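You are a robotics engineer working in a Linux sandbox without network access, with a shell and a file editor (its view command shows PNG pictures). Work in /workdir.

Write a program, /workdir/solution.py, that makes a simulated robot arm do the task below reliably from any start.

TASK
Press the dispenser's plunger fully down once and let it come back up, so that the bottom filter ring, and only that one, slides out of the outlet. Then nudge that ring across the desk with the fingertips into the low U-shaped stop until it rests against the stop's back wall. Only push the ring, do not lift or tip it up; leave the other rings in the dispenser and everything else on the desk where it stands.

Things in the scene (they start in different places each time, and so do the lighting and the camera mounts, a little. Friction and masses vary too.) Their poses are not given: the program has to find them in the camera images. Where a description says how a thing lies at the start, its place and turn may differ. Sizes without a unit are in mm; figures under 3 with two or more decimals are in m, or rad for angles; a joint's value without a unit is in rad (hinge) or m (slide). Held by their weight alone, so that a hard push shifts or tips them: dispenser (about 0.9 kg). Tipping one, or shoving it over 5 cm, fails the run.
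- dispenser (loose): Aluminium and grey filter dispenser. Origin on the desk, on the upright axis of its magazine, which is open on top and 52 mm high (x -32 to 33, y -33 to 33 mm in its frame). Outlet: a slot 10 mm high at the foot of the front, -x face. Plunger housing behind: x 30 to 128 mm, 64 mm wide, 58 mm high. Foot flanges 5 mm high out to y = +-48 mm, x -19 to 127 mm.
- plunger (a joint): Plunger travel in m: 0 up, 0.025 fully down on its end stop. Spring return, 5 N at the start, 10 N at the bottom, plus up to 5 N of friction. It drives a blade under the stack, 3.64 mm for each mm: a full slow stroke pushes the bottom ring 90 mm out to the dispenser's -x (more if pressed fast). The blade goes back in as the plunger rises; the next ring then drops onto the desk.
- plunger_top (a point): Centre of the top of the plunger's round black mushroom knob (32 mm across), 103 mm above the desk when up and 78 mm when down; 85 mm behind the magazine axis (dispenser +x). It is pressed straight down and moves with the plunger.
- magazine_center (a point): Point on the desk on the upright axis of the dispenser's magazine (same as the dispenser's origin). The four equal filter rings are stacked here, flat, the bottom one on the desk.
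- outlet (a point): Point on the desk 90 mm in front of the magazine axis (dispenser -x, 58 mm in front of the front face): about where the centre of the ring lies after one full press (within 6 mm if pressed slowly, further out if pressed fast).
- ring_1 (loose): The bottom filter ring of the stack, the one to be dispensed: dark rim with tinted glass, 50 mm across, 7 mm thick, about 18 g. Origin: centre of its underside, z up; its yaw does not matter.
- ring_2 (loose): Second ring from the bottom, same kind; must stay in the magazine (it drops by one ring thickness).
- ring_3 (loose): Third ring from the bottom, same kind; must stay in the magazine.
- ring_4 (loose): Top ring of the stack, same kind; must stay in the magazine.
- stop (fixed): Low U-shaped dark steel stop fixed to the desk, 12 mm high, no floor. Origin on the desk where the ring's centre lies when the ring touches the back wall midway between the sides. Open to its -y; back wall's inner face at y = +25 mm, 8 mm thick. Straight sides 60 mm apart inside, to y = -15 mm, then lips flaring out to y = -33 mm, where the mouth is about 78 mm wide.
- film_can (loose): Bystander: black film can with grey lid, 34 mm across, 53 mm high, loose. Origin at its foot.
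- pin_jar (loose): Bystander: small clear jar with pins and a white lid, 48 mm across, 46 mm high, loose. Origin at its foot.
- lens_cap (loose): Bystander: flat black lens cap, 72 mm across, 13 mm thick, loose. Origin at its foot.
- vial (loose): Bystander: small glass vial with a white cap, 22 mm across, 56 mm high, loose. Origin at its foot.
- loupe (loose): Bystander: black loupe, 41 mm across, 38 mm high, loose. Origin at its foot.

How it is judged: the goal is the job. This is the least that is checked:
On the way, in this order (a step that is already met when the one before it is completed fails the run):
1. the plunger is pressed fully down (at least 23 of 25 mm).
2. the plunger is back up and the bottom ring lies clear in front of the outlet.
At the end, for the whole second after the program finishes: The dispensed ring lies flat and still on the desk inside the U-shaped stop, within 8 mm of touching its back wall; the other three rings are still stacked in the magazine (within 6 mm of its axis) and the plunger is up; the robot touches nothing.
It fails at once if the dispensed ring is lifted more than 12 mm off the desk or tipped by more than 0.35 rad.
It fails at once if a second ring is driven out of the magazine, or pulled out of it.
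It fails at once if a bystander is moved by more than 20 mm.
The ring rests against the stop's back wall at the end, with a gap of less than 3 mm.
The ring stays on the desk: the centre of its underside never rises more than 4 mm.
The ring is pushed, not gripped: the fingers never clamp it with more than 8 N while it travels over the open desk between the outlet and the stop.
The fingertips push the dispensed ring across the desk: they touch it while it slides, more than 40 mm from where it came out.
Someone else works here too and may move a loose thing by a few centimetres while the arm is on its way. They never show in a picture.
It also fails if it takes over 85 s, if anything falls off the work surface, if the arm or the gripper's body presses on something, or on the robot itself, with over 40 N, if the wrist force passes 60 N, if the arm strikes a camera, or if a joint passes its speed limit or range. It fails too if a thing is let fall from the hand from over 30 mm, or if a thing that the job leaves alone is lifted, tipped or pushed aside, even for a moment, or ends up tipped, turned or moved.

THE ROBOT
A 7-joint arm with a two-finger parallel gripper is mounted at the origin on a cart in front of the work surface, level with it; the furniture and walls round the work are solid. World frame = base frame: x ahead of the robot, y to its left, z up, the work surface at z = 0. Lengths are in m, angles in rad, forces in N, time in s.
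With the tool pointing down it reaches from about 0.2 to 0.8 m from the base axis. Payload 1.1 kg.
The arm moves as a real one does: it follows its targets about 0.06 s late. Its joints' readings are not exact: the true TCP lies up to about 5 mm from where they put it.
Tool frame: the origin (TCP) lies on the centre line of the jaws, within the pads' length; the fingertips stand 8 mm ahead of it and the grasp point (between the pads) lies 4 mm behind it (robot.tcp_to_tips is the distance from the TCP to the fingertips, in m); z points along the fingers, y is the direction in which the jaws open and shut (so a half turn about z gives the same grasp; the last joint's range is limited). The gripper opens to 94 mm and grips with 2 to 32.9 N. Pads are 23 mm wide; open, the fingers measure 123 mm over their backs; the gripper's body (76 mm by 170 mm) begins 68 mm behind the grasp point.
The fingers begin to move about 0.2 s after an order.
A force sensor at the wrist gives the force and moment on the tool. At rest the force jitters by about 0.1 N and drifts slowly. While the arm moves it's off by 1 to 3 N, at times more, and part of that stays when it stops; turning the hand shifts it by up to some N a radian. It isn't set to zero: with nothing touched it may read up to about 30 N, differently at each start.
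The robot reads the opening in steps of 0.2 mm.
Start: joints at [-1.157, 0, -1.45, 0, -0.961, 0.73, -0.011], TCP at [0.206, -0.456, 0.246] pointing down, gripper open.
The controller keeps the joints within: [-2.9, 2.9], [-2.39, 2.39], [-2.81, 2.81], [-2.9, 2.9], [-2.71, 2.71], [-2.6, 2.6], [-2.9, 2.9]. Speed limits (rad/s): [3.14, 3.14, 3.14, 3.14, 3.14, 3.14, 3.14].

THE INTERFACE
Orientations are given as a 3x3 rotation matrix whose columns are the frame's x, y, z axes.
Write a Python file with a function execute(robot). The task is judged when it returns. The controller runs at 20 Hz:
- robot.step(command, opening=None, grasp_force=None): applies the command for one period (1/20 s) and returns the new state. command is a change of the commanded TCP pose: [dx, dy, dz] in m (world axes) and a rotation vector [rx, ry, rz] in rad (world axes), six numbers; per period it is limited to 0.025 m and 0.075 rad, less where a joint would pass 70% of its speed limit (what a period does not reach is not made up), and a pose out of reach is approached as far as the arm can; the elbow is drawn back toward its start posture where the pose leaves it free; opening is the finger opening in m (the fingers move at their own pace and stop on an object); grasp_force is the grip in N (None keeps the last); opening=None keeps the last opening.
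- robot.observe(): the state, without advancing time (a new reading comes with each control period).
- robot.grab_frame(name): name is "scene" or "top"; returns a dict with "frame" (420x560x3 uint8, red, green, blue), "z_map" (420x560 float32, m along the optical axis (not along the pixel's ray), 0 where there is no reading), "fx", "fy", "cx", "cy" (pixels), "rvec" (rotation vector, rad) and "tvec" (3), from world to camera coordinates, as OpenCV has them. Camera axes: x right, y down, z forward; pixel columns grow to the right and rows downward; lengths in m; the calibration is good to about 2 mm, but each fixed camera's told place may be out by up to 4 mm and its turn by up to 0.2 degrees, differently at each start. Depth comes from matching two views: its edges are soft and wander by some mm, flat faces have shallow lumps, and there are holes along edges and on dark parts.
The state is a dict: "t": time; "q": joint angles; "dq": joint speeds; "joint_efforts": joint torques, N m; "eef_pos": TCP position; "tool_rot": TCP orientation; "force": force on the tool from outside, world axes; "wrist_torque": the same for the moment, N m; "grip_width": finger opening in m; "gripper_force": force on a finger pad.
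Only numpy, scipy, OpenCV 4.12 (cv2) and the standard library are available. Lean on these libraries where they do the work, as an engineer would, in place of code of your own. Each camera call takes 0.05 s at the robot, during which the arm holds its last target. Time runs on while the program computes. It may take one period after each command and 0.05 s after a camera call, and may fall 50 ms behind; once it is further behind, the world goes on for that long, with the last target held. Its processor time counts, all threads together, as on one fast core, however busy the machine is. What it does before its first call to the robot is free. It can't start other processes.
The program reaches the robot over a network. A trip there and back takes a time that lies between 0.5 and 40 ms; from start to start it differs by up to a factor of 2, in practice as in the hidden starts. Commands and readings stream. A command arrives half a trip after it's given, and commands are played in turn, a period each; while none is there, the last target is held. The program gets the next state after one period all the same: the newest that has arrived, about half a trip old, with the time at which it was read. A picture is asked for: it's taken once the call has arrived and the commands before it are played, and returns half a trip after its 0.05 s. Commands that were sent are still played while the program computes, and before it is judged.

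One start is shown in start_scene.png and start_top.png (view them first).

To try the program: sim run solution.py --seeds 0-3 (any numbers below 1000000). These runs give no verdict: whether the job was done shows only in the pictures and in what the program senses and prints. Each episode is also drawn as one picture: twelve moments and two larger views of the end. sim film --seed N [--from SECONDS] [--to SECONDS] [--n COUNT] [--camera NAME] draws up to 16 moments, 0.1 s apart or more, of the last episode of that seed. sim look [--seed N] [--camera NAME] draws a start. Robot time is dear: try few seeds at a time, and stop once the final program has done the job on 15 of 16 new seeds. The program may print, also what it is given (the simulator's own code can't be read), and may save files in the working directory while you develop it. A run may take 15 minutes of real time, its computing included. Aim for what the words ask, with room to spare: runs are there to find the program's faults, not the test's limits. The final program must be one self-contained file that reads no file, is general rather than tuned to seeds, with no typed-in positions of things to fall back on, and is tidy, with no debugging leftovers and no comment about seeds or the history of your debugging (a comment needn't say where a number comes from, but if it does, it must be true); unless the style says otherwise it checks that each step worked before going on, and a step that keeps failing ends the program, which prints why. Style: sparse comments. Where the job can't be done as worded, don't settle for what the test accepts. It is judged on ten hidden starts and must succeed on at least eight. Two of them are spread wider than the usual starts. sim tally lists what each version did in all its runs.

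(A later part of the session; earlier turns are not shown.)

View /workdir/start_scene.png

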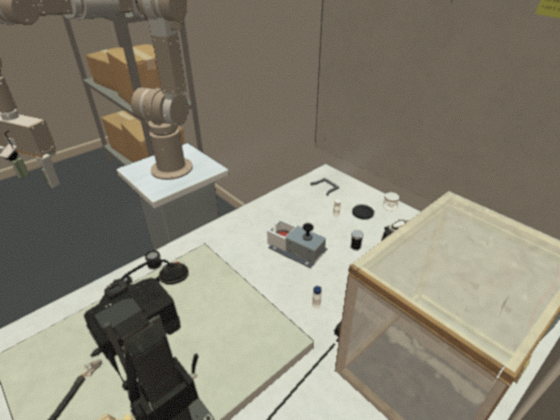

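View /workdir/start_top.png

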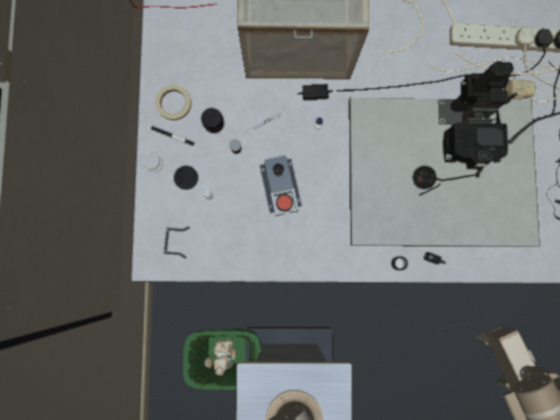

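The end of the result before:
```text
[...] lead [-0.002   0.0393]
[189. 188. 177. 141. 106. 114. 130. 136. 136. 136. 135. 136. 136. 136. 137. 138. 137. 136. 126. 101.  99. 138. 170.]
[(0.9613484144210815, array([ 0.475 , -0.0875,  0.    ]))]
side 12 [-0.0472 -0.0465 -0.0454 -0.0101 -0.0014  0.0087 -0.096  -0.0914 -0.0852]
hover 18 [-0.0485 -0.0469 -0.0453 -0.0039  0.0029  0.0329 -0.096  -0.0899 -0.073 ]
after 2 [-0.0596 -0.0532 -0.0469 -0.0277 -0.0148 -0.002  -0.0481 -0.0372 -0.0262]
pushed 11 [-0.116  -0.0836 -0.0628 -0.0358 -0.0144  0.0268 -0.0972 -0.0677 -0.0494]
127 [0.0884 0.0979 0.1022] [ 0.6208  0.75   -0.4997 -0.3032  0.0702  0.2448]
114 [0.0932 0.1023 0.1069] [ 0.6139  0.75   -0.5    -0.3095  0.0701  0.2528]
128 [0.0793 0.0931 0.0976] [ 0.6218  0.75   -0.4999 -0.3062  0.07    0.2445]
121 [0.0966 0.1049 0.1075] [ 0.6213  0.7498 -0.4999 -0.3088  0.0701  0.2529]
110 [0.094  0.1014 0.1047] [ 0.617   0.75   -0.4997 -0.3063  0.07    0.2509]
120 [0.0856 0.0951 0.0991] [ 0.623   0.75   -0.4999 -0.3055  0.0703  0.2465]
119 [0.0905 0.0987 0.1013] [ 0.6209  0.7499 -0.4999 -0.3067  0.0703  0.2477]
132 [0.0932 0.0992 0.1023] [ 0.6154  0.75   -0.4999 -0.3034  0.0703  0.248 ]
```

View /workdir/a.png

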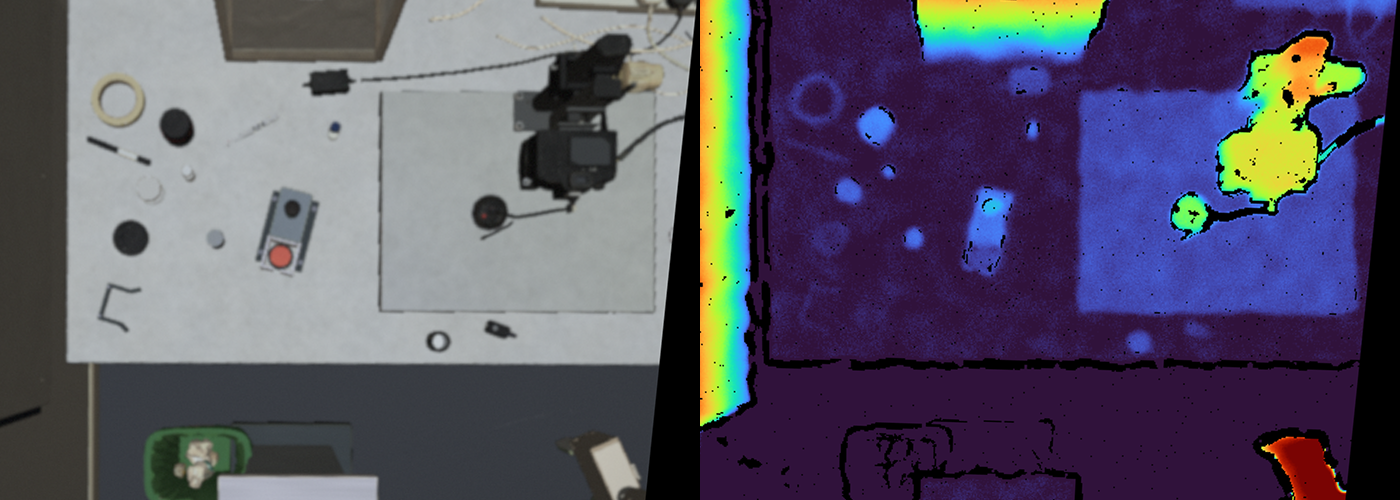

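```bash
cd /workdir; cat > solution.py <<'E'
"""Dispense one filter ring and push it into the U-shaped stop.

Things are located by fitting rendered models to the top camera's picture. The ring is pushed in
the notch between the part-open fingertips, first to a gate in front of the stop and then home.
Where it is seen after a push gives the offset between the camera's and the arm's coordinates.
"""
from itertools import product

import cv2
import numpy as np
from scipy.ndimage import distance_transform_edt, map_coordinates
from scipy.optimize import minimize
from scipy.spatial.transform import Rotation

cv2.setNumThreads(1)

PERIOD = 0.05
LAST_PUSH_START = 68.0

RING_RADIUS = 0.025
KNOB = np.array([0.085, 0.0])
KNOB_TOP = 0.103
STROKE = 0.025
OUTLET = np.array([-0.09, 0.0])
GATE = np.array([0.0, -0.07])

PAD_WIDTH = 0.023
FINGER_THICKNESS = 0.0145
WIDE_NOTCH = 0.032
NARROW_NOTCH = 0.021
RUN_UP = 0.016
SKIM_HEIGHT = 0.0025
TRAVEL_HEIGHT = 0.14
REST_HEADING = np.pi / 2

CELL = 0.0025
GRID_ORIGIN = np.array([0.2, -0.55])
GRID_XY = np.moveaxis(np.indices((280, 460)), 0, -1) * CELL + GRID_ORIGIN


class Failure(Exception):
    pass


def unit(angle):
    return np.stack([np.cos(angle), np.sin(angle)], axis=-1)


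def bearing(v):
    return np.arctan2(v[..., 1], v[..., 0])


def wrap(angle):
    return (angle + np.pi) % (2 * np.pi) - np.pi


def axes(pose):
    return unit(pose[2] + np.array([0, np.pi / 2]))


def to_world(pose, xy):
    return xy @ axes(pose) + pose[:2]


def to_local(pose, xy):
    return (xy - pose[:2]) @ axes(pose).T


def box(x0, x1, y0, y1):
    return np.array([[x0, y0], [x1, y0], [x1, y1], [x0, y1]]) / 1000


def disc(x, radius):
    return (unit(np.linspace(0, 2 * np.pi, 28, endpoint=False)) * radius + [x, 0]) / 1000


def lip(side):
    return np.array([[30, -15], [36, -15], [44.5, -30.5], [39, -33]]) * [side, 1] / 1000


# A model lists prisms in painting order: outline, foot, top, brightness relative to the desk.
DISPENSER = [
    (box(-19, 127, 33, 48), 0, 0.005, 0.38),
    (box(-19, 127, -48, -33), 0, 0.005, 0.38),
    (box(33, 127, -32, 32), 0, 0.058, 0.42),
    (box(-32, 33, -33, 33), 0.052, 0.052, 0.9),
    (disc(0, 25), 0.025, 0.025, 0.55),
    (box(33, 128, -32, 32), 0.058, 0.058, 0.65),
    (disc(85, 11), 0.06, 0.06, 0.3),
    (disc(85, 16), 0.095, 0.1, 0.2),
]
HOUSING = [(box(50, 131, -51, 51), 0, 0.035, 0.5)]
STOP = [(outline, 0, 0.012, 0.35) for outline in
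        (box(-36, 36, 25, 33), box(-36, -30, -15, 25), box(30, 36, -15, 25), lip(1), lip(-1))]
RING = [(disc(0, 25), 0, 0.007, 0.3), (disc(0, 22), 0.007, 0.007, 0.72)]


def posed(model, pose):
    return [(to_world(pose, outline), *rest) for outline, *rest in model]


def paint(image, points, value):
    cv2.fillConvexPoly(image, cv2.convexHull(np.round(points * 16).astype(np.int32)), value, shift=4)


def footprint(prisms):
    mask = np.zeros(GRID_XY.shape[:2], np.uint8)
    for outline, *_ in prisms:
        paint(mask, (outline - GRID_ORIGIN)[:, ::-1] / CELL, 1)
    return mask > 0


def grow(mask, cells):
    kernel = cv2.getStructuringElement(cv2.MORPH_ELLIPSE, (2 * cells + 1,) * 2)
    return cv2.dilate(mask.astype(np.uint8), kernel) > 0


def within(xy, radius):
    return np.linalg.norm(GRID_XY - xy, axis=-1) < radius


class View:
    """The mean of a few frames from one camera."""

    def __init__(self, robot, camera, count=1):
        frames = [robot.grab_frame(camera) for _ in range(count)]
        f = frames[0]
        self.K = np.array([[f["fx"], 0, f["cx"]], [0, f["fy"], f["cy"]], [0, 0, 1]])
        self.R = cv2.Rodrigues(np.asarray(f["rvec"], float))[0]
        self.t = np.ravel(f["tvec"])
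        self.grey = sum(cv2.cvtColor(g["frame"], cv2.COLOR_RGB2GRAY).astype(np.float32) for g in frames) / count
        z = np.array([g["z_map"] for g in frames])
        self.depth = (z.sum(axis=0) / np.maximum((z > 0).sum(axis=0), 1)).astype(np.float32)

    def project(self, xy, z):
        p = (xy @ self.R[:, :2].T + z * self.R[:, 2] + self.t) @ self.K.T
        return p[..., :2] / p[..., 2:]

    def plan(self, image, z):
        """Resample an image onto the desk grid, as it lies in the plane at height z."""
        return cv2.remap(image, self.project(GRID_XY, z).astype(np.float32), None, cv2.INTER_LINEAR,
                         borderMode=cv2.BORDER_REPLICATE)

    def heights(self, z):
        """Smoothed height above the desk on the grid; NaN inside large holes."""
        rows, cols = np.indices(self.depth.shape)
        up = self.R[:, 2] @ np.linalg.inv(self.K)
        height = (up[0] * cols + up[1] * rows + up[2]) * self.depth - self.R[:, 2] @ self.t
        valid = (self.depth > 0).astype(np.float32)
        total, weight = (self.plan(cv2.blur(a, (3, 3)), z) for a in (height.astype(np.float32) * valid, valid))
        height = total / np.where(weight > 0.1, weight, np.nan)
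        return height - np.median(height[np.abs(height) < 0.015])

    def window(self, prisms, margin=6):
        uv = np.vstack([self.project(outline, z) for outline, z0, z1, _ in prisms for z in (z0, z1)])
        size = np.array(self.grey.shape[::-1])
        lo = np.clip(uv.min(axis=0) - margin, 0, size - margin).astype(int)
        hi = np.clip(uv.max(axis=0) + margin + 1, margin, size).astype(int)
        return lo, hi

    def crop(self, lo, hi):
        return self.grey[lo[1]:hi[1], lo[0]:hi[0]]

    def render(self, prisms, lo, hi, fine=6):
        image = np.ones((hi - lo)[::-1] * fine, np.float32)
        for outline, z0, z1, shade in prisms:
            uv = np.vstack([self.project(outline, z0), self.project(outline, z1)])
            paint(image, (uv - lo + 0.5) * fine - 0.5, shade)
        image = cv2.resize(image, None, fx=1 / fine, fy=1 / fine, interpolation=cv2.INTER_AREA)
        return cv2.GaussianBlur(image, (0, 0), 0.8)

    def refine(self, model, pose, backdrop=()):
        """Return the nearby pose whose rendering correlates best with the picture, and its score."""
        lo, hi = self.window(posed(model, pose))
        near = grow(self.render(posed(model, pose), lo, hi) < 0.97, 2)
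        seen = self.crop(lo, hi)[near]
        scale = np.diag([0.003, 0.003, 0.05])[:2 if model is RING else 3]
        n = len(scale)

        def cost(step):
            drawn = self.render([*posed(model, pose + step @ scale), *backdrop], lo, hi)
            return -cv2.matchTemplate(drawn[near], seen, cv2.TM_CCOEFF_NORMED).item()

        best = minimize(cost, np.zeros(n), method="Nelder-Mead", options=dict(
            initial_simplex=np.vstack([np.zeros(n), np.eye(n)]), xatol=0.04, fatol=1e-3, maxfev=120))
        return pose + best.x @ scale, -best.fun

    def locate(self, model, z, allowed, backdrop=()):
        """Return the best pose with its origin on an allowed grid cell, and its score."""
        plan = self.plan(self.grey, z)
        found = []
        for yaw in [0] if model is RING else np.radians(np.arange(-180, 180, 10)):
            shapes = [(p[:, ::-1] / CELL, shade) for p, _, _, shade in posed(model, np.array([0, 0, yaw]))]
            corners = np.vstack([p for p, _ in shapes])
            lo = np.floor(corners.min(axis=0)).astype(int) - 3
            template = np.ones((np.ceil(corners.max(axis=0)).astype(int) + 4 - lo)[::-1], np.float32)
            for p, shade in shapes:
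                paint(template, p - lo, shade)
            score = cv2.matchTemplate(plan, cv2.GaussianBlur(template, (0, 0), 1), cv2.TM_CCOEFF_NORMED)
            score *= allowed[-lo[1]:, -lo[0]:][:score.shape[0], :score.shape[1]]
            for _ in range(3):
                _, peak, _, at = cv2.minMaxLoc(score)
                found.append((peak, np.r_[(at - lo)[::-1] * CELL + GRID_ORIGIN, yaw]))
                cv2.circle(score, at, 8, 0, -1)
        found.sort(key=lambda c: -c[0])
        return max((self.refine(model, pose, backdrop) for _, pose in found[:3]), key=lambda c: c[1])


class Desk:
    """What the cameras last showed, in the top camera's coordinates."""

    def __init__(self, robot):
        self.robot = robot
        self.height = np.full(GRID_XY.shape[:2], 1.0)
        self.dark = np.zeros(GRID_XY.shape[:2], bool)
        self.dispenser = self.stop = self.ring = None

    def look(self):
        self.top = View(self.robot, "top", 3)
        self.side = View(self.robot, "scene")
        height = self.top.heights(0)
        grey = self.top.plan(self.top.grey, 0)
        dark = grey < 0.7 * np.median(grey[np.abs(height) < 0.008])
        # Where the arm hides the desk, the previous look stands.
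        visible = ~grow(height > 0.15, 8)
        self.height[visible] = height[visible]
        self.dark[visible] = dark[visible]

    def find(self, name, model, z, allowed, min_score, backdrop=()):
        for _ in range(3):
            pose, score = self.top.locate(model, z, allowed(), backdrop)
            if score > min_score:
                return pose
            self.look()
        raise Failure(f"cannot find the {name} (best match {score:.2f})")

    def find_dispenser(self):
        self.dispenser = self.find("dispenser", DISPENSER, 0.04,
                                   lambda: (self.height > 0.012) & (self.height < 0.06), 0.78)

    def find_stop(self):
        self.stop = self.find("stop", STOP, 0.006, lambda: np.abs(self.height) < 0.015, 0.8)

    def find_ring(self, expected):
        self.ring = self.find("dispensed ring", RING, 0.005,
                              lambda: (np.abs(self.height) < 0.016) & within(expected, 0.3), 0.82,
                              posed(STOP, self.stop))[:2]

    def dispenser_moved(self):
        """Compare the side view, in which the arm does not hide the housing, with the last look."""
        prisms = posed(HOUSING, self.dispenser)
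        lo, hi = self.side.window(prisms)
        mask = self.side.render(prisms, lo, hi) < 0.9
        before, now = (cv2.blur(v.crop(lo, hi), (2, 2))[mask] for v in (self.side, View(self.robot, "scene")))
        return np.corrcoef(before, now)[0, 1] < 0.96

    def plunger_up(self):
        knob = self.top.heights(KNOB_TOP)[within(to_world(self.dispenser, KNOB), 0.016)]
        return np.nanpercentile(knob, 90) > KNOB_TOP - 0.7 * STROKE

    def clearances(self):
        """Signed distance maps to anything on the desk, to what the hand's body could hit, and to the edge."""
        beyond = self.height < -0.03
        things = ((self.height > 0.016) | self.dark) & ~grow(beyond, 5) & ~within(self.ring, RING_RADIUS + 0.008)
        stop = footprint(posed(STOP, self.stop))
        things = (things & ~grow(stop, 3)) | stop | footprint(posed(DISPENSER, self.dispenser))
        tall = (self.height > 0.075) | within(to_world(self.dispenser, KNOB), 0.016)
        return [(distance_transform_edt(~m) - distance_transform_edt(m)) * CELL for m in (things, tall, beyond)]


def notch_lead(opening):
    """Distance from the TCP to the centre of a ring that rests against both fingertips."""
    return PAD_WIDTH / 2 + np.sqrt(RING_RADIUS ** 2 - (opening / 2) ** 2)


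def plan_to_gate(desk):
    """Choose the smooth curve to the gate that best clears the things on the desk and its edge."""
    things, tall, edge = desk.clearances()

    def room(field, xy):
        return map_coordinates(field, np.moveaxis((xy - GRID_ORIGIN) / CELL, -1, 0), order=1, mode="nearest")

    start, gate = desk.ring, to_world(desk.stop, GATE)
    chord = np.linalg.norm(gate - start)
    entry = desk.stop[2] + np.pi / 2
    leave, arrive, out, into = np.array(list(product(
        np.linspace(-1.5, 1.5, 21), np.linspace(-0.9, 0.9, 7), (0.2, 0.4, 0.6), (0.2, 0.4)))).T
    controls = np.stack(np.broadcast_arrays(
        start, start + unit(bearing(gate - start) + leave) * chord * out[:, None],
        gate - unit(entry + arrive) * chord * into[:, None], gate), axis=1)
    u = np.linspace(0, 1, 41)[:, None]
    paths = ([1, 3, 3, 1] * u ** np.arange(4) * (1 - u) ** np.arange(3, -1, -1)) @ controls
    headings = np.unwrap(bearing(np.gradient(paths, axis=1)), axis=1)

    ahead, across = unit(headings), unit(headings + np.pi / 2)
    hand = paths - ahead * notch_lead(WIDE_NOTCH)
    landing = hand[:, :1] - ahead[:, :1] * RUN_UP
    hand = np.concatenate([landing, hand], axis=1)
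    ahead, across = (np.concatenate([a[:, :1], a], axis=1) for a in (ahead, across))
    half_span = WIDE_NOTCH / 2 + FINGER_THICKNESS
    gaps = [room(things, paths[:, 2:]) - RING_RADIUS, room(edge, paths[:, 2:]) - 0.01]
    gaps += [room(things, hand + ahead * a * PAD_WIDTH / 2 + across * b * half_span)
             for a, b in product((-1, 1), (-1, 0, 1))]
    gaps += [room(tall, hand + across * b + ahead * a) - 0.045 for a, b in ((0, -0.055), (0, 0.055), (0.04, 0))]
    gaps += [room(edge, landing) + 0.01]
    gaps = np.concatenate(gaps, axis=1)

    length = np.linalg.norm(np.diff(paths, axis=1), axis=2).sum(axis=1)
    turning = (np.diff(headings, axis=1) ** 2).sum(axis=1) * len(u)
    cost = (length + 0.01 * turning + 0.02 * arrive ** 2 + 20 * np.maximum(0.018 - gaps.min(axis=1), 0)
            + 0.3 * np.maximum(0.025 - gaps, 0).sum(axis=1))
    cost[np.abs(wrap(headings - bearing(paths))).max(axis=1) > 2.7] = np.inf
    best = np.argmin(cost)
    if np.isinf(cost[best]) or gaps[best].min() < 0:
        raise Failure("no clear way to push the ring to the stop")
    return paths[best], headings[best]


def plan_home(desk):
    """Draw the ring onto the stop's axis before the lips, then go on past the back wall."""
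    x, y = to_local(desk.stop, desk.ring)
    ys = np.linspace(y, 0.015, 41)
    xs = np.interp(ys, [y, y + max(-0.03 - y, 4 * abs(x), 0.005)], [x, 0])
    return to_world(desk.stop, np.c_[xs, ys]), np.full(len(ys), desk.stop[2] + np.pi / 2)


class Arm:
    """Moves the downward-pointing hand. Heights are those of the fingertips; the jaws open across the heading."""

    def __init__(self, robot):
        self.robot = robot
        self.state = robot.observe()
        self.sent = self.tips
        self.sent_rot = Rotation.from_matrix(self.state["tool_rot"])
        self.target = self.tips
        self.heading = bearing(-self.state["tool_rot"][:2, 0])
        self.trail = [self.target] * 2
        self.trim = np.zeros(3)
        self.opening = None

    @property
    def tips(self):
        return self.state["eef_pos"] - [0, 0, self.robot.tcp_to_tips]

    @property
    def force(self):
        return np.asarray(self.state["force"])

    def step(self, target, heading=None, servo=False):
        """With servo on, feedback works against the joints' stiction."""
        self.target = np.array(target, float)
        if heading is not None:
            self.heading = heading
        command = self.target
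        if servo:
            error = 0.7 * self.trail[0] + 0.3 * self.trail[1] - self.tips
            self.trim = np.clip(self.trim + 0.1 * error, -0.004, 0.004)
            command = command + np.clip(0.7 * error, -0.004, 0.004)
        command = command + self.trim
        rot = Rotation.from_euler("yz", [np.pi, self.heading])
        delta = np.r_[command - self.sent, (rot * self.sent_rot.inv()).as_rotvec()]
        self.state = self.robot.step(delta, opening=self.opening, grasp_force=15.0)
        self.sent, self.sent_rot = command, rot
        self.trail = [self.trail[1], self.target]

    def hold(self, seconds, servo=False):
        """Stay put and return the mean force over the last readings."""
        forces = []
        for _ in range(round(seconds / PERIOD)):
            self.step(self.target, servo=servo)
            forces.append(self.force)
        return np.mean(forces[-4:], axis=0)

    def move(self, xy, z, heading=None, speed=0.25, servo=False):
        start, shift = self.target, np.r_[xy, z] - self.target
        first, turn = self.heading, 0.0
        if heading is not None:
            # The wrist's range is centred on the heading that points away from the base.
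            away, away_now = bearing(np.asarray(xy)), bearing(start)
            turn = away + wrap(heading - away) - away_now - wrap(first - away_now)
        seconds = max(np.linalg.norm(shift) / speed, abs(turn) / 0.9, 0.25) * 1.5
        for u in np.linspace(0, 1, int(seconds / PERIOD) + 2)[1:]:
            u = u * u * (3 - 2 * u)
            self.step(start + shift * u, first + turn * u, servo)

    def move_to_height(self, z, **options):
        self.move(self.target[:2], z, **options)

    def feel_down(self, lowest, speed, bias):
        """Descend until the fingertips touch; return the height of the touch, or None."""
        while self.target[2] > lowest:
            self.step(self.target - [0, 0, speed * PERIOD])
            if self.force[2] - bias[2] > 2.5:
                return self.tips[2]
        return None

    def stand_aside(self, xy):
        """Rise and swing to the right of xy, out of the top camera's way."""
        if self.target[2] < TRAVEL_HEIGHT - 0.02:
            self.move_to_height(TRAVEL_HEIGHT)
        self.move(0.38 * unit(bearing(xy) - 0.42), TRAVEL_HEIGHT + 0.01, REST_HEADING)
        self.hold(0.15)


class Job:
    def __init__(self, robot):
        self.desk = Desk(robot)
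        self.arm = Arm(robot)
        self.offset = np.zeros(2)
        self.desk_z = None

    def run(self):
        desk = self.desk
        desk.look()
        desk.find_dispenser()
        desk.find_stop()
        self.dispense()
        self.deliver()

    def dispense(self):
        arm, desk = self.arm, self.desk
        arm.opening = 0.0
        suspect = True
        for _ in range(3):
            knob = to_world(desk.dispenser, KNOB)
            arm.move(knob, TRAVEL_HEIGHT, REST_HEADING)
            arm.move_to_height(KNOB_TOP + 0.014, servo=True)
            bias = arm.hold(0.4, servo=True)
            pressed = not (suspect and desk.dispenser_moved()) and self.press(bias)
            arm.stand_aside(to_world(desk.dispenser, OUTLET))
            desk.look()
            desk.find_dispenser()
            if pressed:
                break
            suspect = np.linalg.norm(to_world(desk.dispenser, KNOB) - knob) > 0.003
        else:
            raise Failure("could not get the fingertips onto the plunger")

        for _ in range(3):
            if desk.plunger_up():
                break
            arm.hold(0.5)
            desk.look()
        else:
            raise Failure("the plunger did not come back up")
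        desk.find_ring(to_world(desk.dispenser, OUTLET))
        if np.linalg.norm(desk.ring - desk.dispenser[:2]) < 0.06:
            raise Failure("the ring is not clear of the outlet")

    def press(self, bias):
        """Make one slow, full stroke. Return False if the knob was missed, so that a retry is safe."""
        arm = self.arm
        top = arm.feel_down(KNOB_TOP - 0.014, 0.014, bias)
        if top is None:
            return False
        centre = arm.target[:2]
        while True:
            force, travel = arm.force - bias, top - arm.tips[2]
            at_end_stop = force[2] > 20 and travel > STROKE - 0.0015
            if at_end_stop or force[2] > 32 or travel > STROKE + 0.008 or top - arm.target[2] > 2 * STROKE:
                break
            # Yield sideways so that the dispenser is not shoved.
            xy = np.clip(arm.target[:2] + 4e-5 * force[:2], centre - 0.003, centre + 0.003)
            arm.step(np.r_[xy, arm.target[2] - (0.012 if force[2] < 15 else 0.007) * PERIOD])
        force = arm.hold(0.3) - bias
        travel = top - arm.tips[2]
        arm.move(centre, top + 0.015, speed=0.03)
        if travel < 0.006:
            return False
        if force[2] < 15 or travel < STROKE - 0.002:
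            raise Failure(f"the press ended after {travel * 1000:.1f} mm with {force[2]:.0f} N, not on the end stop")
        print(f"plunger pressed {travel * 1000:.1f} mm, {force[2]:.0f} N on the end stop")
        return True

    def deliver(self):
        arm, desk = self.arm, self.desk
        calibrated = False
        for _ in range(6):
            if arm.state["t"] > LAST_PUSH_START:
                break
            x, y = to_local(desk.stop, desk.ring)
            to_gate = np.linalg.norm([x, y] - GATE)
            lined_up = GATE[1] - 0.05 < y < 0.01 and abs(x) < 0.009 + 0.25 * max(-0.025 - y, 0)
            homing = lined_up and (calibrated or to_gate < 0.02 or y > GATE[1])
            opening = NARROW_NOTCH if homing else WIDE_NOTCH
            path, headings = plan_home(desk) if homing else plan_to_gate(desk)
            held, blocked = self.push(path, headings, opening, 0.025 if homing else 0.06)

            arm.stand_aside(min(desk.ring if held is None else held, to_world(desk.stop, GATE), key=bearing))
            desk.look()
            desk.dispenser = self.track_dispenser()
            desk.find_ring(path[-1])
            x, y = to_local(desk.stop, desk.ring)
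            print(f"ring at ({x * 1000:.1f}, {y * 1000:.1f}) mm in the stop's frame")
            if homing and abs(x) < 0.009 and abs(y) < (0.0025 if blocked else 0.001):
                print("done: the ring rests against the back wall")
                return
            if held is not None and not homing and not blocked and np.linalg.norm(held - desk.ring) < 0.018:
                self.offset, calibrated = held - desk.ring, True
        raise Failure("the ring is not against the back wall and no more pushes are left")

    def track_dispenser(self):
        """Follow the dispenser if it is in view and has been moved; it is only an obstacle by now."""
        desk = self.desk
        pose, score = desk.top.refine(DISPENSER, desk.dispenser)
        if score < 0.85:
            pose, score = desk.top.locate(DISPENSER, 0.04, within(desk.dispenser[:2], 0.08))
        return pose if score > 0.85 else desk.dispenser

    def land(self, xy, heading):
        """Set the fingertips just above the desk, measured by touch. Return False if something is in the way."""
        arm = self.arm
        expected, doubt = (0.0, 0.008) if self.desk_z is None else (self.desk_z, 0.003)
        arm.move(xy, TRAVEL_HEIGHT, heading)
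        arm.move_to_height(expected + 0.022)
        bias = arm.hold(0.3, servo=True)
        if self.desk_z is None and self.desk.dispenser_moved():
            return False
        arm.move_to_height(expected + 0.014, servo=True)
        touch = arm.feel_down(expected - doubt - 0.004, 0.009, bias)
        if touch is None and self.desk_z is None:
            raise Failure("the fingertips did not find the desk")
        if touch is not None:
            if touch > expected + doubt:
                return False
            self.desk_z = touch
            while arm.force[2] - bias[2] > 1.5 and arm.target[2] < touch + 0.012:
                arm.step(arm.target + [0, 0, 0.001])
        arm.move_to_height(self.desk_z + SKIM_HEIGHT, servo=True)
        return True

    def push(self, path, headings, opening, speed):
        """Push the ring's centre along path. Return where the notch was left, and whether it met resistance."""
        arm = self.arm
        arm.opening = opening
        lead = notch_lead(opening)
        hand = path + self.offset - unit(headings) * lead
        hand = np.vstack([hand[0] - unit(headings[0]) * RUN_UP, hand])
        headings = np.r_[headings[0], headings]
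        if not self.land(hand[0], headings[0]):
            return None, False
        headings += np.round((arm.heading - headings[0]) / (2 * np.pi)) * 2 * np.pi
        z = arm.target[2]
        bias = arm.hold(0.5, servo=True)

        legs = np.maximum(np.linalg.norm(np.diff(hand, axis=0), axis=1), np.abs(np.diff(headings)) * 0.1)
        marks = np.r_[0, np.cumsum(legs)]
        done, pace, blocked = 0.0, 0.0, False
        while done < marks[-1] and not blocked:
            pace = min(pace + 0.1 * PERIOD, speed, 0.012 + 0.6 * max(marks[-1] - done - 0.02, 0) + 0.03 * (speed > 0.03))
            done += pace * PERIOD
            x, y, heading = (np.interp(done, marks, v) for v in (*hand.T, headings))
            arm.step([x, y, z], heading, servo=True)
            force = arm.force - bias
            blocked = np.linalg.norm(force[:2]) > 3.5 + 1.5 * max(force[2], 0) or force[2] > 12
            if np.linalg.norm(force) < 2:
                bias = bias + 0.05 * force
        arm.hold(0.2 if blocked else 0.5, servo=not blocked)
        ahead = unit(arm.heading)
        held = arm.tips[:2] + ahead * lead

        # Part from the ring before rising, or the pads would drag its edge up.
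        arm.move(arm.tips[:2] - ahead * 0.012, z, speed=0.025, servo=True)
        arm.hold(0.1, servo=True)
        return held, blocked


def execute(robot):
    job = Job(robot)
    try:
        job.run()
    except Failure as why:
        print(f"stopped: {why}")
        job.arm.move_to_height(max(job.arm.target[2], TRAVEL_HEIGHT))
E
cat > wrap.txt <<'E'

import pickle as _pk, sys as _sys
_exec=execute
class _P:
    def __init__(s,r): s.r=r; s.tcp_to_tips=r.tcp_to_tips; s.log=[]; s.fr=[]
    def observe(s): return s.r.observe()
    def step(s,*a,**k):
        st=s.r.step(*a,**k); f=_sys._getframe(1); arm=f.f_locals['self']; n=[]
        f=f.f_back
        while f and len(n)<3: n.append(f.f_code.co_name); f=f.f_back
        s.log.append(('<'.join(n),arm.target.copy(),arm.trim.copy(),st)); return st
    def grab_frame(s,n):
        f=s.r.grab_frame(n); s.fr.append((n,s.log[-1][3]['t'] if s.log else 0,f)); return f
_loc=View.locate
def _l(s,m,*a):
    r=_loc(s,m,*a); print('  locate',len(m),r[0].round(4),round(r[1],3)); return r
View.locate=_l
_cc=np.corrcoef
def _c(a,b):
    r=_cc(a,b); print('  corr',r[0,1].round(3)); return r
np.corrcoef=_c
_push=Job.push
def _p(s,*a):
    r=_push(s,*a); print('  push',r,'offset',(s.offset*1000).round(1),'desk_z',s.desk_z,'t',s.arm.state['t']); return r
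Job.push=_p
def execute(robot):
    p=_P(robot)
    try:_exec(p)
    finally:
        k=int(abs(p.log[0][3]['force'][2])*1000)%100000
        print('  log',k); _pk.dump((p.log,p.fr),open(f'data/run{k}.pkl','wb'))
E
cat > t3.py <<'E'
from solution import *
import pickle,time
np.set_printoptions(precision=4,suppress=True,linewidth=200)
class R:
    def __init__(s,d):s.d=d;s.i=0
    def grab_frame(s,n):s.i+=1;return s.d[n][s.i%4]
ims=[]
for i in range(8):
    d=Desk(R(pickle.load(open(f'data/cap{i}.pkl','rb'))));t=time.time()
    d.look();d.find_dispenser();d.find_stop();t1=time.time();d.ring=to_world(d.dispenser,OUTLET)
    p,h=plan_to_gate(d);t2=time.time()
    knob = d.top.heights(KNOB_TOP)[within(to_world(d.dispenser, KNOB), 0.016)]
    print(d.dispenser,d.top.refine(DISPENSER,d.dispenser)[1],d.stop,d.top.refine(STOP,d.stop)[1],np.nanpercentile(knob,90),d.dispenser_moved(),round(t1-t,2),round(t2-t1,2))
    im=cv2.cvtColor(d.top.plan(d.top.grey,0).astype('u1'),cv2.COLOR_GRAY2BGR)
    a,b,c=d.clearances();im[a<0,2]=255;im[b<0,1]=255;im[c<0,0]=200
    for q in p:cv2.circle(im,tuple(((q-GRID_ORIGIN)/CELL)[::-1].astype(int).tolist()),1,(255,0,0))
    ims.append(cv2.resize(im[40:240,120:420][::-1,::-1],None,fx=1.6,fy=1.6))
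cv2.imwrite('a.png',np.vstack([np.hstack(ims[:4]),np.hstack(ims[4:])]))
E
python3 t3.py
```

View /workdir/a.png

```text
[ 0.5591 -0.0641  0.2701] 0.9133179187774658 [0.4865 0.1617 0.3889] 0.9475870132446289 0.09959165 False 3.66 0.22
[ 0.5483 -0.0622  0.0636] 0.9253280758857727 [ 0.4444  0.2949 -0.1469] 0.945597231388092 0.10087374 False 2.28 0.1
[ 0.5473 -0.039  -0.2447] 0.9314802885055542 [0.4592 0.2779 0.2235] 0.9475378394126892 0.0982981 False 2.2 0.1
[ 0.5783  0.0452 -0.2913] 0.9353883266448975 [0.4496 0.3385 0.1167] 0.9378477931022644 0.09993919 False 2.27 0.11
[ 0.5762 -0.0307 -0.0692] 0.9250619411468506 [0.4933 0.2532 0.0087] 0.9494955539703369 0.097993426 False 3.07 0.13
[ 0.6006  0.1126 -0.169 ] 0.915103018283844 [ 0.4849  0.3343 -0.3617] 0.9517664313316345 0.0978599 False 3.15 0.14
[ 0.6105  0.015  -0.1311] 0.8919270038604736 [ 0.5115  0.2561 -0.3569] 0.9530287981033325 0.100079976 False 3.03 0.14
[ 0.5848  0.04   -0.2532] 0.9394713640213013 [ 0.489   0.3614 -0.3083] 0.9458710551261902 0.09825248 False 3.41 0.1
```

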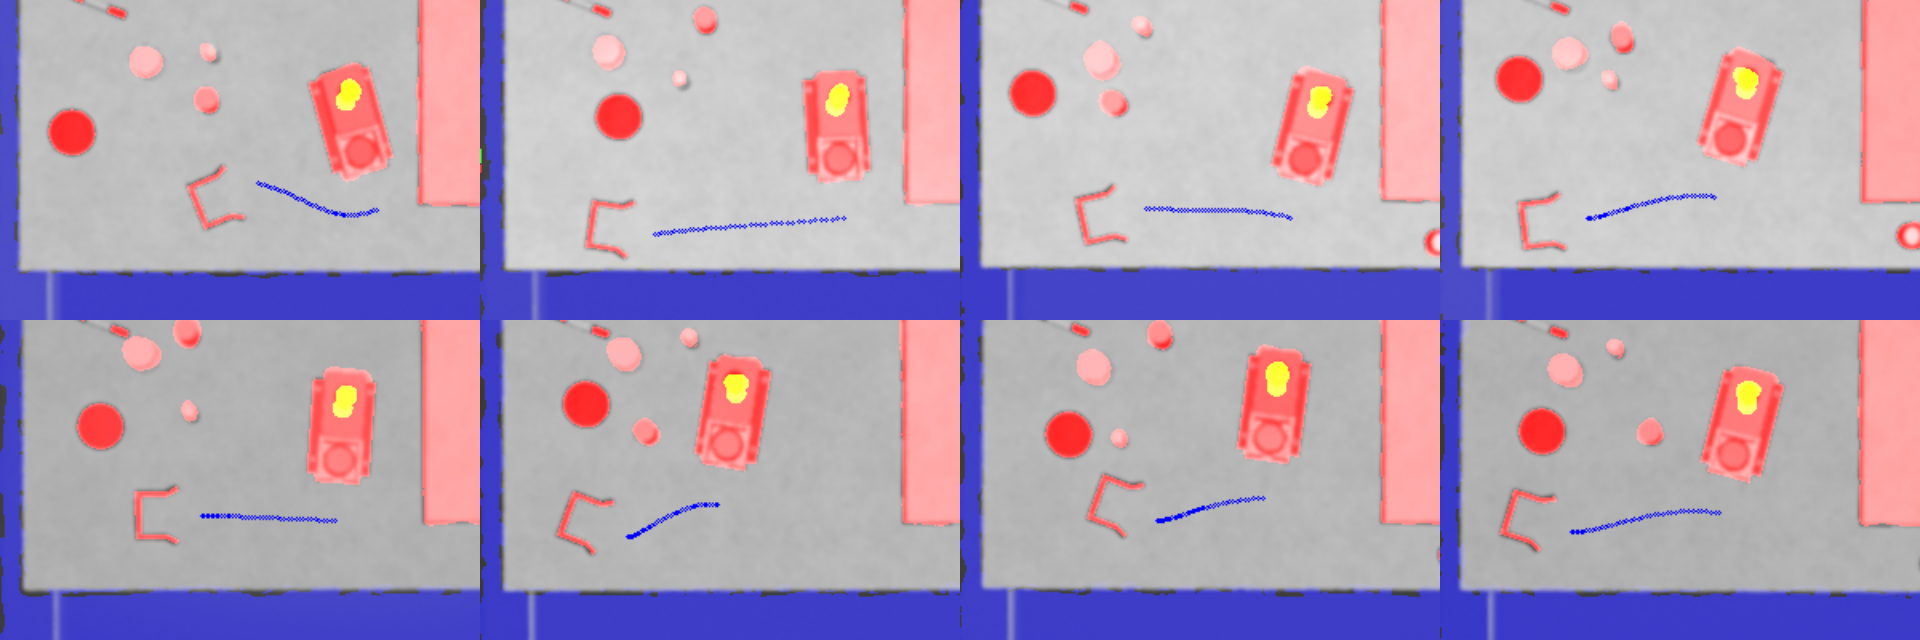

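```bash
cd /workdir; python3 - <<'E'
s=open('solution.py').read()
s=s.replace("-cv2.matchTemplate(drawn[near], seen, cv2.TM_CCOEFF_NORMED).item()","-np.corrcoef(drawn[near], seen)[0, 1]").replace("fine=6","fine=4")
open('solution.py','w').write(s)
s=open('wrap.txt').read()
s=s.replace("r=_cc(a,b); print('  corr',r[0,1].round(3)); return r","r=_cc(a,b)\n    if _sys._getframe(1).f_code.co_name!='cost': print('  corr',r[0,1].round(3))\n    return r")
open('wrap.txt','w').write(s)
E
python3 t3.py; cat solution.py wrap.txt > dev.py; sim run dev.py --seeds 0-3
```

```text
[ 0.5586 -0.064   0.2642] 0.9128339444190282 [0.4863 0.1619 0.3855] 0.9493464472381952 0.09950565 False 1.03 0.19
[ 0.5481 -0.0622  0.0623] 0.9256808493959406 [ 0.4445  0.2946 -0.1517] 0.9468905430893524 0.10087374 False 0.77 0.14
[ 0.5476 -0.0391 -0.2428] 0.9309394686240396 [0.4591 0.278  0.2222] 0.9476229088930632 0.0982981 False 0.95 0.13
[ 0.5782  0.0452 -0.2913] 0.9364892350013402 [0.4495 0.3381 0.1203] 0.9398403064048118 0.09993919 False 1.07 0.16
[ 0.5758 -0.0306 -0.0692] 0.9253574958492604 [0.4935 0.2531 0.0026] 0.9514588423105259 0.09797014 False 1.01 0.08
[ 0.6003  0.1123 -0.1669] 0.9150113663978358 [ 0.4849  0.3343 -0.3665] 0.9538416391586401 0.09790842 False 0.63 0.08
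[ 0.6106  0.0152 -0.1314] 0.8910361776642044 [ 0.5113  0.2559 -0.3431] 0.9550369071983998 0.100079976 False 0.65 0.08
[ 0.5845  0.0399 -0.251 ] 0.9393900186910895 [ 0.489   0.3614 -0.3029] 0.9503653354302316 0.09825531 False 0.86 0.11
seed 0: ran (46.08 s, 0.33 s of it while the program computed)
  peaks (forces smoothed over 0.04 s; joint_speed as a share of its limit): {'wrist_N': 22.42, 'joint_speed': 0.27}
  printed:
      locate 8 [ 0.5782  0.0452 -0.2913] 0.941
      locate 5 [0.4495 0.3381 0.1218] 0.943
      corr 1.0
    plunger pressed 25.2 mm, 22 N on the end stop
      locate 8 [ 0.5775  0.0451 -0.2894] 0.95
      locate 2 [0.4945 0.0703 0.    ] 0.973
      corr 1.0
      push (array([0.45747203, 0.27043847]), np.False_) offset [0. 0.] desk_z -0.002408632906147977 t 26.725
      locate 2 [0.4602 0.2741 0.    ] 0.965
    ring at (2.8, -64.9) mm in the stop's frame
      push (array([0.44621846, 0.33631686]), np.True_) offset [-2.7 -3.6] desk_z -0.002540625715870536 t 40.3667
      locate 2 [0.6764 0.3734 0.    ] 0.578
      locate 2 [0.6764 0.3735 0.    ] 0.579
      locate 2 [0.6764 0.3734 0.    ] 0.579
    stopped: cannot find the dispensed ring (best match 0.58)
      log 12086
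seed 1: ran (46.08 s, 0.54 s of it while the program computed)
  peaks (forces smoothed over 0.04 s; joint_speed as a share of its limit): {'wrist_N': 21.85, 'joint_speed': 0.24}
  printed:
      locate 8 [ 0.5584 -0.0641  0.2659] 0.924
      locate 5 [0.4864 0.162  0.3758] 0.951
      corr 0.999
    plunger pressed 25.3 mm, 22 N on the end stop
      locate 8 [ 0.5585 -0.064   0.2758] 0.914
      locate 2 [ 0.4751 -0.0863  0.    ] 0.971
      corr 0.999
      push (array([0.51278006, 0.09831151]), np.False_) offset [0. 0.] desk_z -0.002471597042318174 t 27.2083
      locate 2 [0.5104 0.1054 0.    ] 0.966
    ring at (1.6, -61.5) mm in the stop's frame
      push (array([0.4883822, 0.1555919]), np.True_) offset [ 2.4 -7.1] desk_z -0.0025475278614731714 t 40.75
      locate 2 [0.5934 0.3864 0.    ] 0.577
      locate 2 [0.5937 0.386  0.    ] 0.574
      locate 2 [0.5934 0.3864 0.    ] 0.576
    stopped: cannot find the dispensed ring (best match 0.58)
      log 3026
seed 2: ran (46.24 s, 0.54 s of it while the program computed)
  peaks (forces smoothed over 0.04 s; joint_speed as a share of its limit): {'wrist_N': 22.69, 'joint_speed': 0.27}
  printed:
      locate 8 [ 0.5476 -0.039  -0.2423] 0.94
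      locate 5 [0.4591 0.278  0.2222] 0.949
      corr 1.0
    plunger pressed 25.2 mm, 22 N on the end stop
      locate 8 [ 0.5469 -0.0388 -0.2441] 0.949
      locate 2 [ 0.4627 -0.0176  0.    ] 0.972
      corr 1.0
      push (array([0.47488019, 0.21129825]), np.False_) offset [0. 0.] desk_z -0.002272957090506066 t 27.1167
      locate 2 [0.478  0.2155 0.    ] 0.971
    ring at (4.7, -65.2) mm in the stop's frame
      push (array([0.45566915, 0.2752178 ]), np.True_) offset [-3.1 -4.2] desk_z -0.002498434684364081 t 40.7833
      locate 2 [0.6538 0.3842 0.    ] 0.567
      locate 2 [0.654  0.3841 0.    ] 0.567
      locate 2 [0.654  0.3841 0.    ] 0.567
    stopped: cannot find the dispensed ring (best match 0.57)
      log 10420
seed 3: ran (47.01 s, 0.45 s of it while the program computed)
  peaks (forces smoothed over 0.04 s; joint_speed as a share of its limit): {'wrist_N': 22.06, 'joint_speed': 0.24}
  printed:
      locate 8 [ 0.5481 -0.0622  0.0623] 0.932
      locate 5 [ 0.4444  0.2948 -0.1479] 0.949
      corr 1.0
    plunger pressed 25.2 mm, 22 N on the end stop
      locate 8 [ 0.5481 -0.0622  0.0618] 0.938
      locate 2 [ 0.4611 -0.0656  0.    ] 0.973
      corr 1.0
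      push (array([0.43402509, 0.22724823]), np.False_) offset [0. 0.] desk_z -0.0023402698137967495 t 28.3333
      locate 2 [0.4328 0.2263 0.    ] 0.969
    ring at (-1.3, -69.5) mm in the stop's frame
      push (array([0.44538024, 0.29716377]), np.True_) offset [1.2 1. ] desk_z -0.002363309963283978 t 41.55
      locate 2 [0.451  0.3753 0.    ] 0.597
      locate 2 [0.6177 0.2807 0.    ] 0.595
      locate 2 [0.4511 0.3747 0.    ] 0.598
    stopped: cannot find the dispensed ring (best match 0.60)
      log 298
seed 0 drawn, picture: /workdir/pics/film_14_0.png
seed 1 drawn, picture: /workdir/pics/film_14_1.png
seed 2 drawn, picture: /workdir/pics/film_14_2.png
seed 3 drawn, picture: /workdir/pics/film_14_3.png
4 run
```

View /workdir/pics/film_14_1.png

```bash
cd /workdir; cat > plot.py <<'E'
import pickle,sys,numpy as np,cv2
ims=[]
for k in sys.argv[1:]:
    log,fr=pickle.load(open(f'data/run{k}.pkl','rb'))
    im=np.full((450,1900,3),255,'u1')
    L=[l for l in log if ('push' in l[0] or 'land' in l[0]) and l[1][2]<.02]
    F=np.array([l[3]['force'] for l in L]);F-=F[0]
    P=np.array([l[3]['eef_pos'] for l in L])-[0,0,.008];T=np.array([l[1] for l in L]);x=np.arange(len(L))*1900/len(L)
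    def pl(y,y0,s,c):cv2.polylines(im,[np.c_[x,y0-y*s].astype('i4')],0,c)
    for z in range(-4,10,2):cv2.line(im,(0,200-z*15),(1900,200-z*15),(220,220,220));cv2.putText(im,str(z),(0,200-z*15),0,.4,(0,0,0))
    pl(P[:,2]*1000,200,15,(0,0,0));pl(T[:,2]*1000,200,15,(0,160,0))
    for z in (-10,-5,0,5,10):cv2.line(im,(0,360-z*8),(1900,360-z*8),(220,220,220))
    for i,c in enumerate([(0,0,255),(0,160,0),(255,0,0)]):pl(F[:,i],360,8,c)
    for i in range(1,len(L)):
        if L[i][0]!=L[i-1][0]:cv2.line(im,(int(x[i]),0),(int(x[i]),450),(200,200,255));cv2.putText(im,L[i][0][:9],(int(x[i]),12+12*(i%4)),0,.4,(0,0,0))
    ims.append(im)
cv2.imwrite('a.png',np.vstack(ims))
E
python3 plot.py 12086 3026 10420 298
```

View /workdir/a.png

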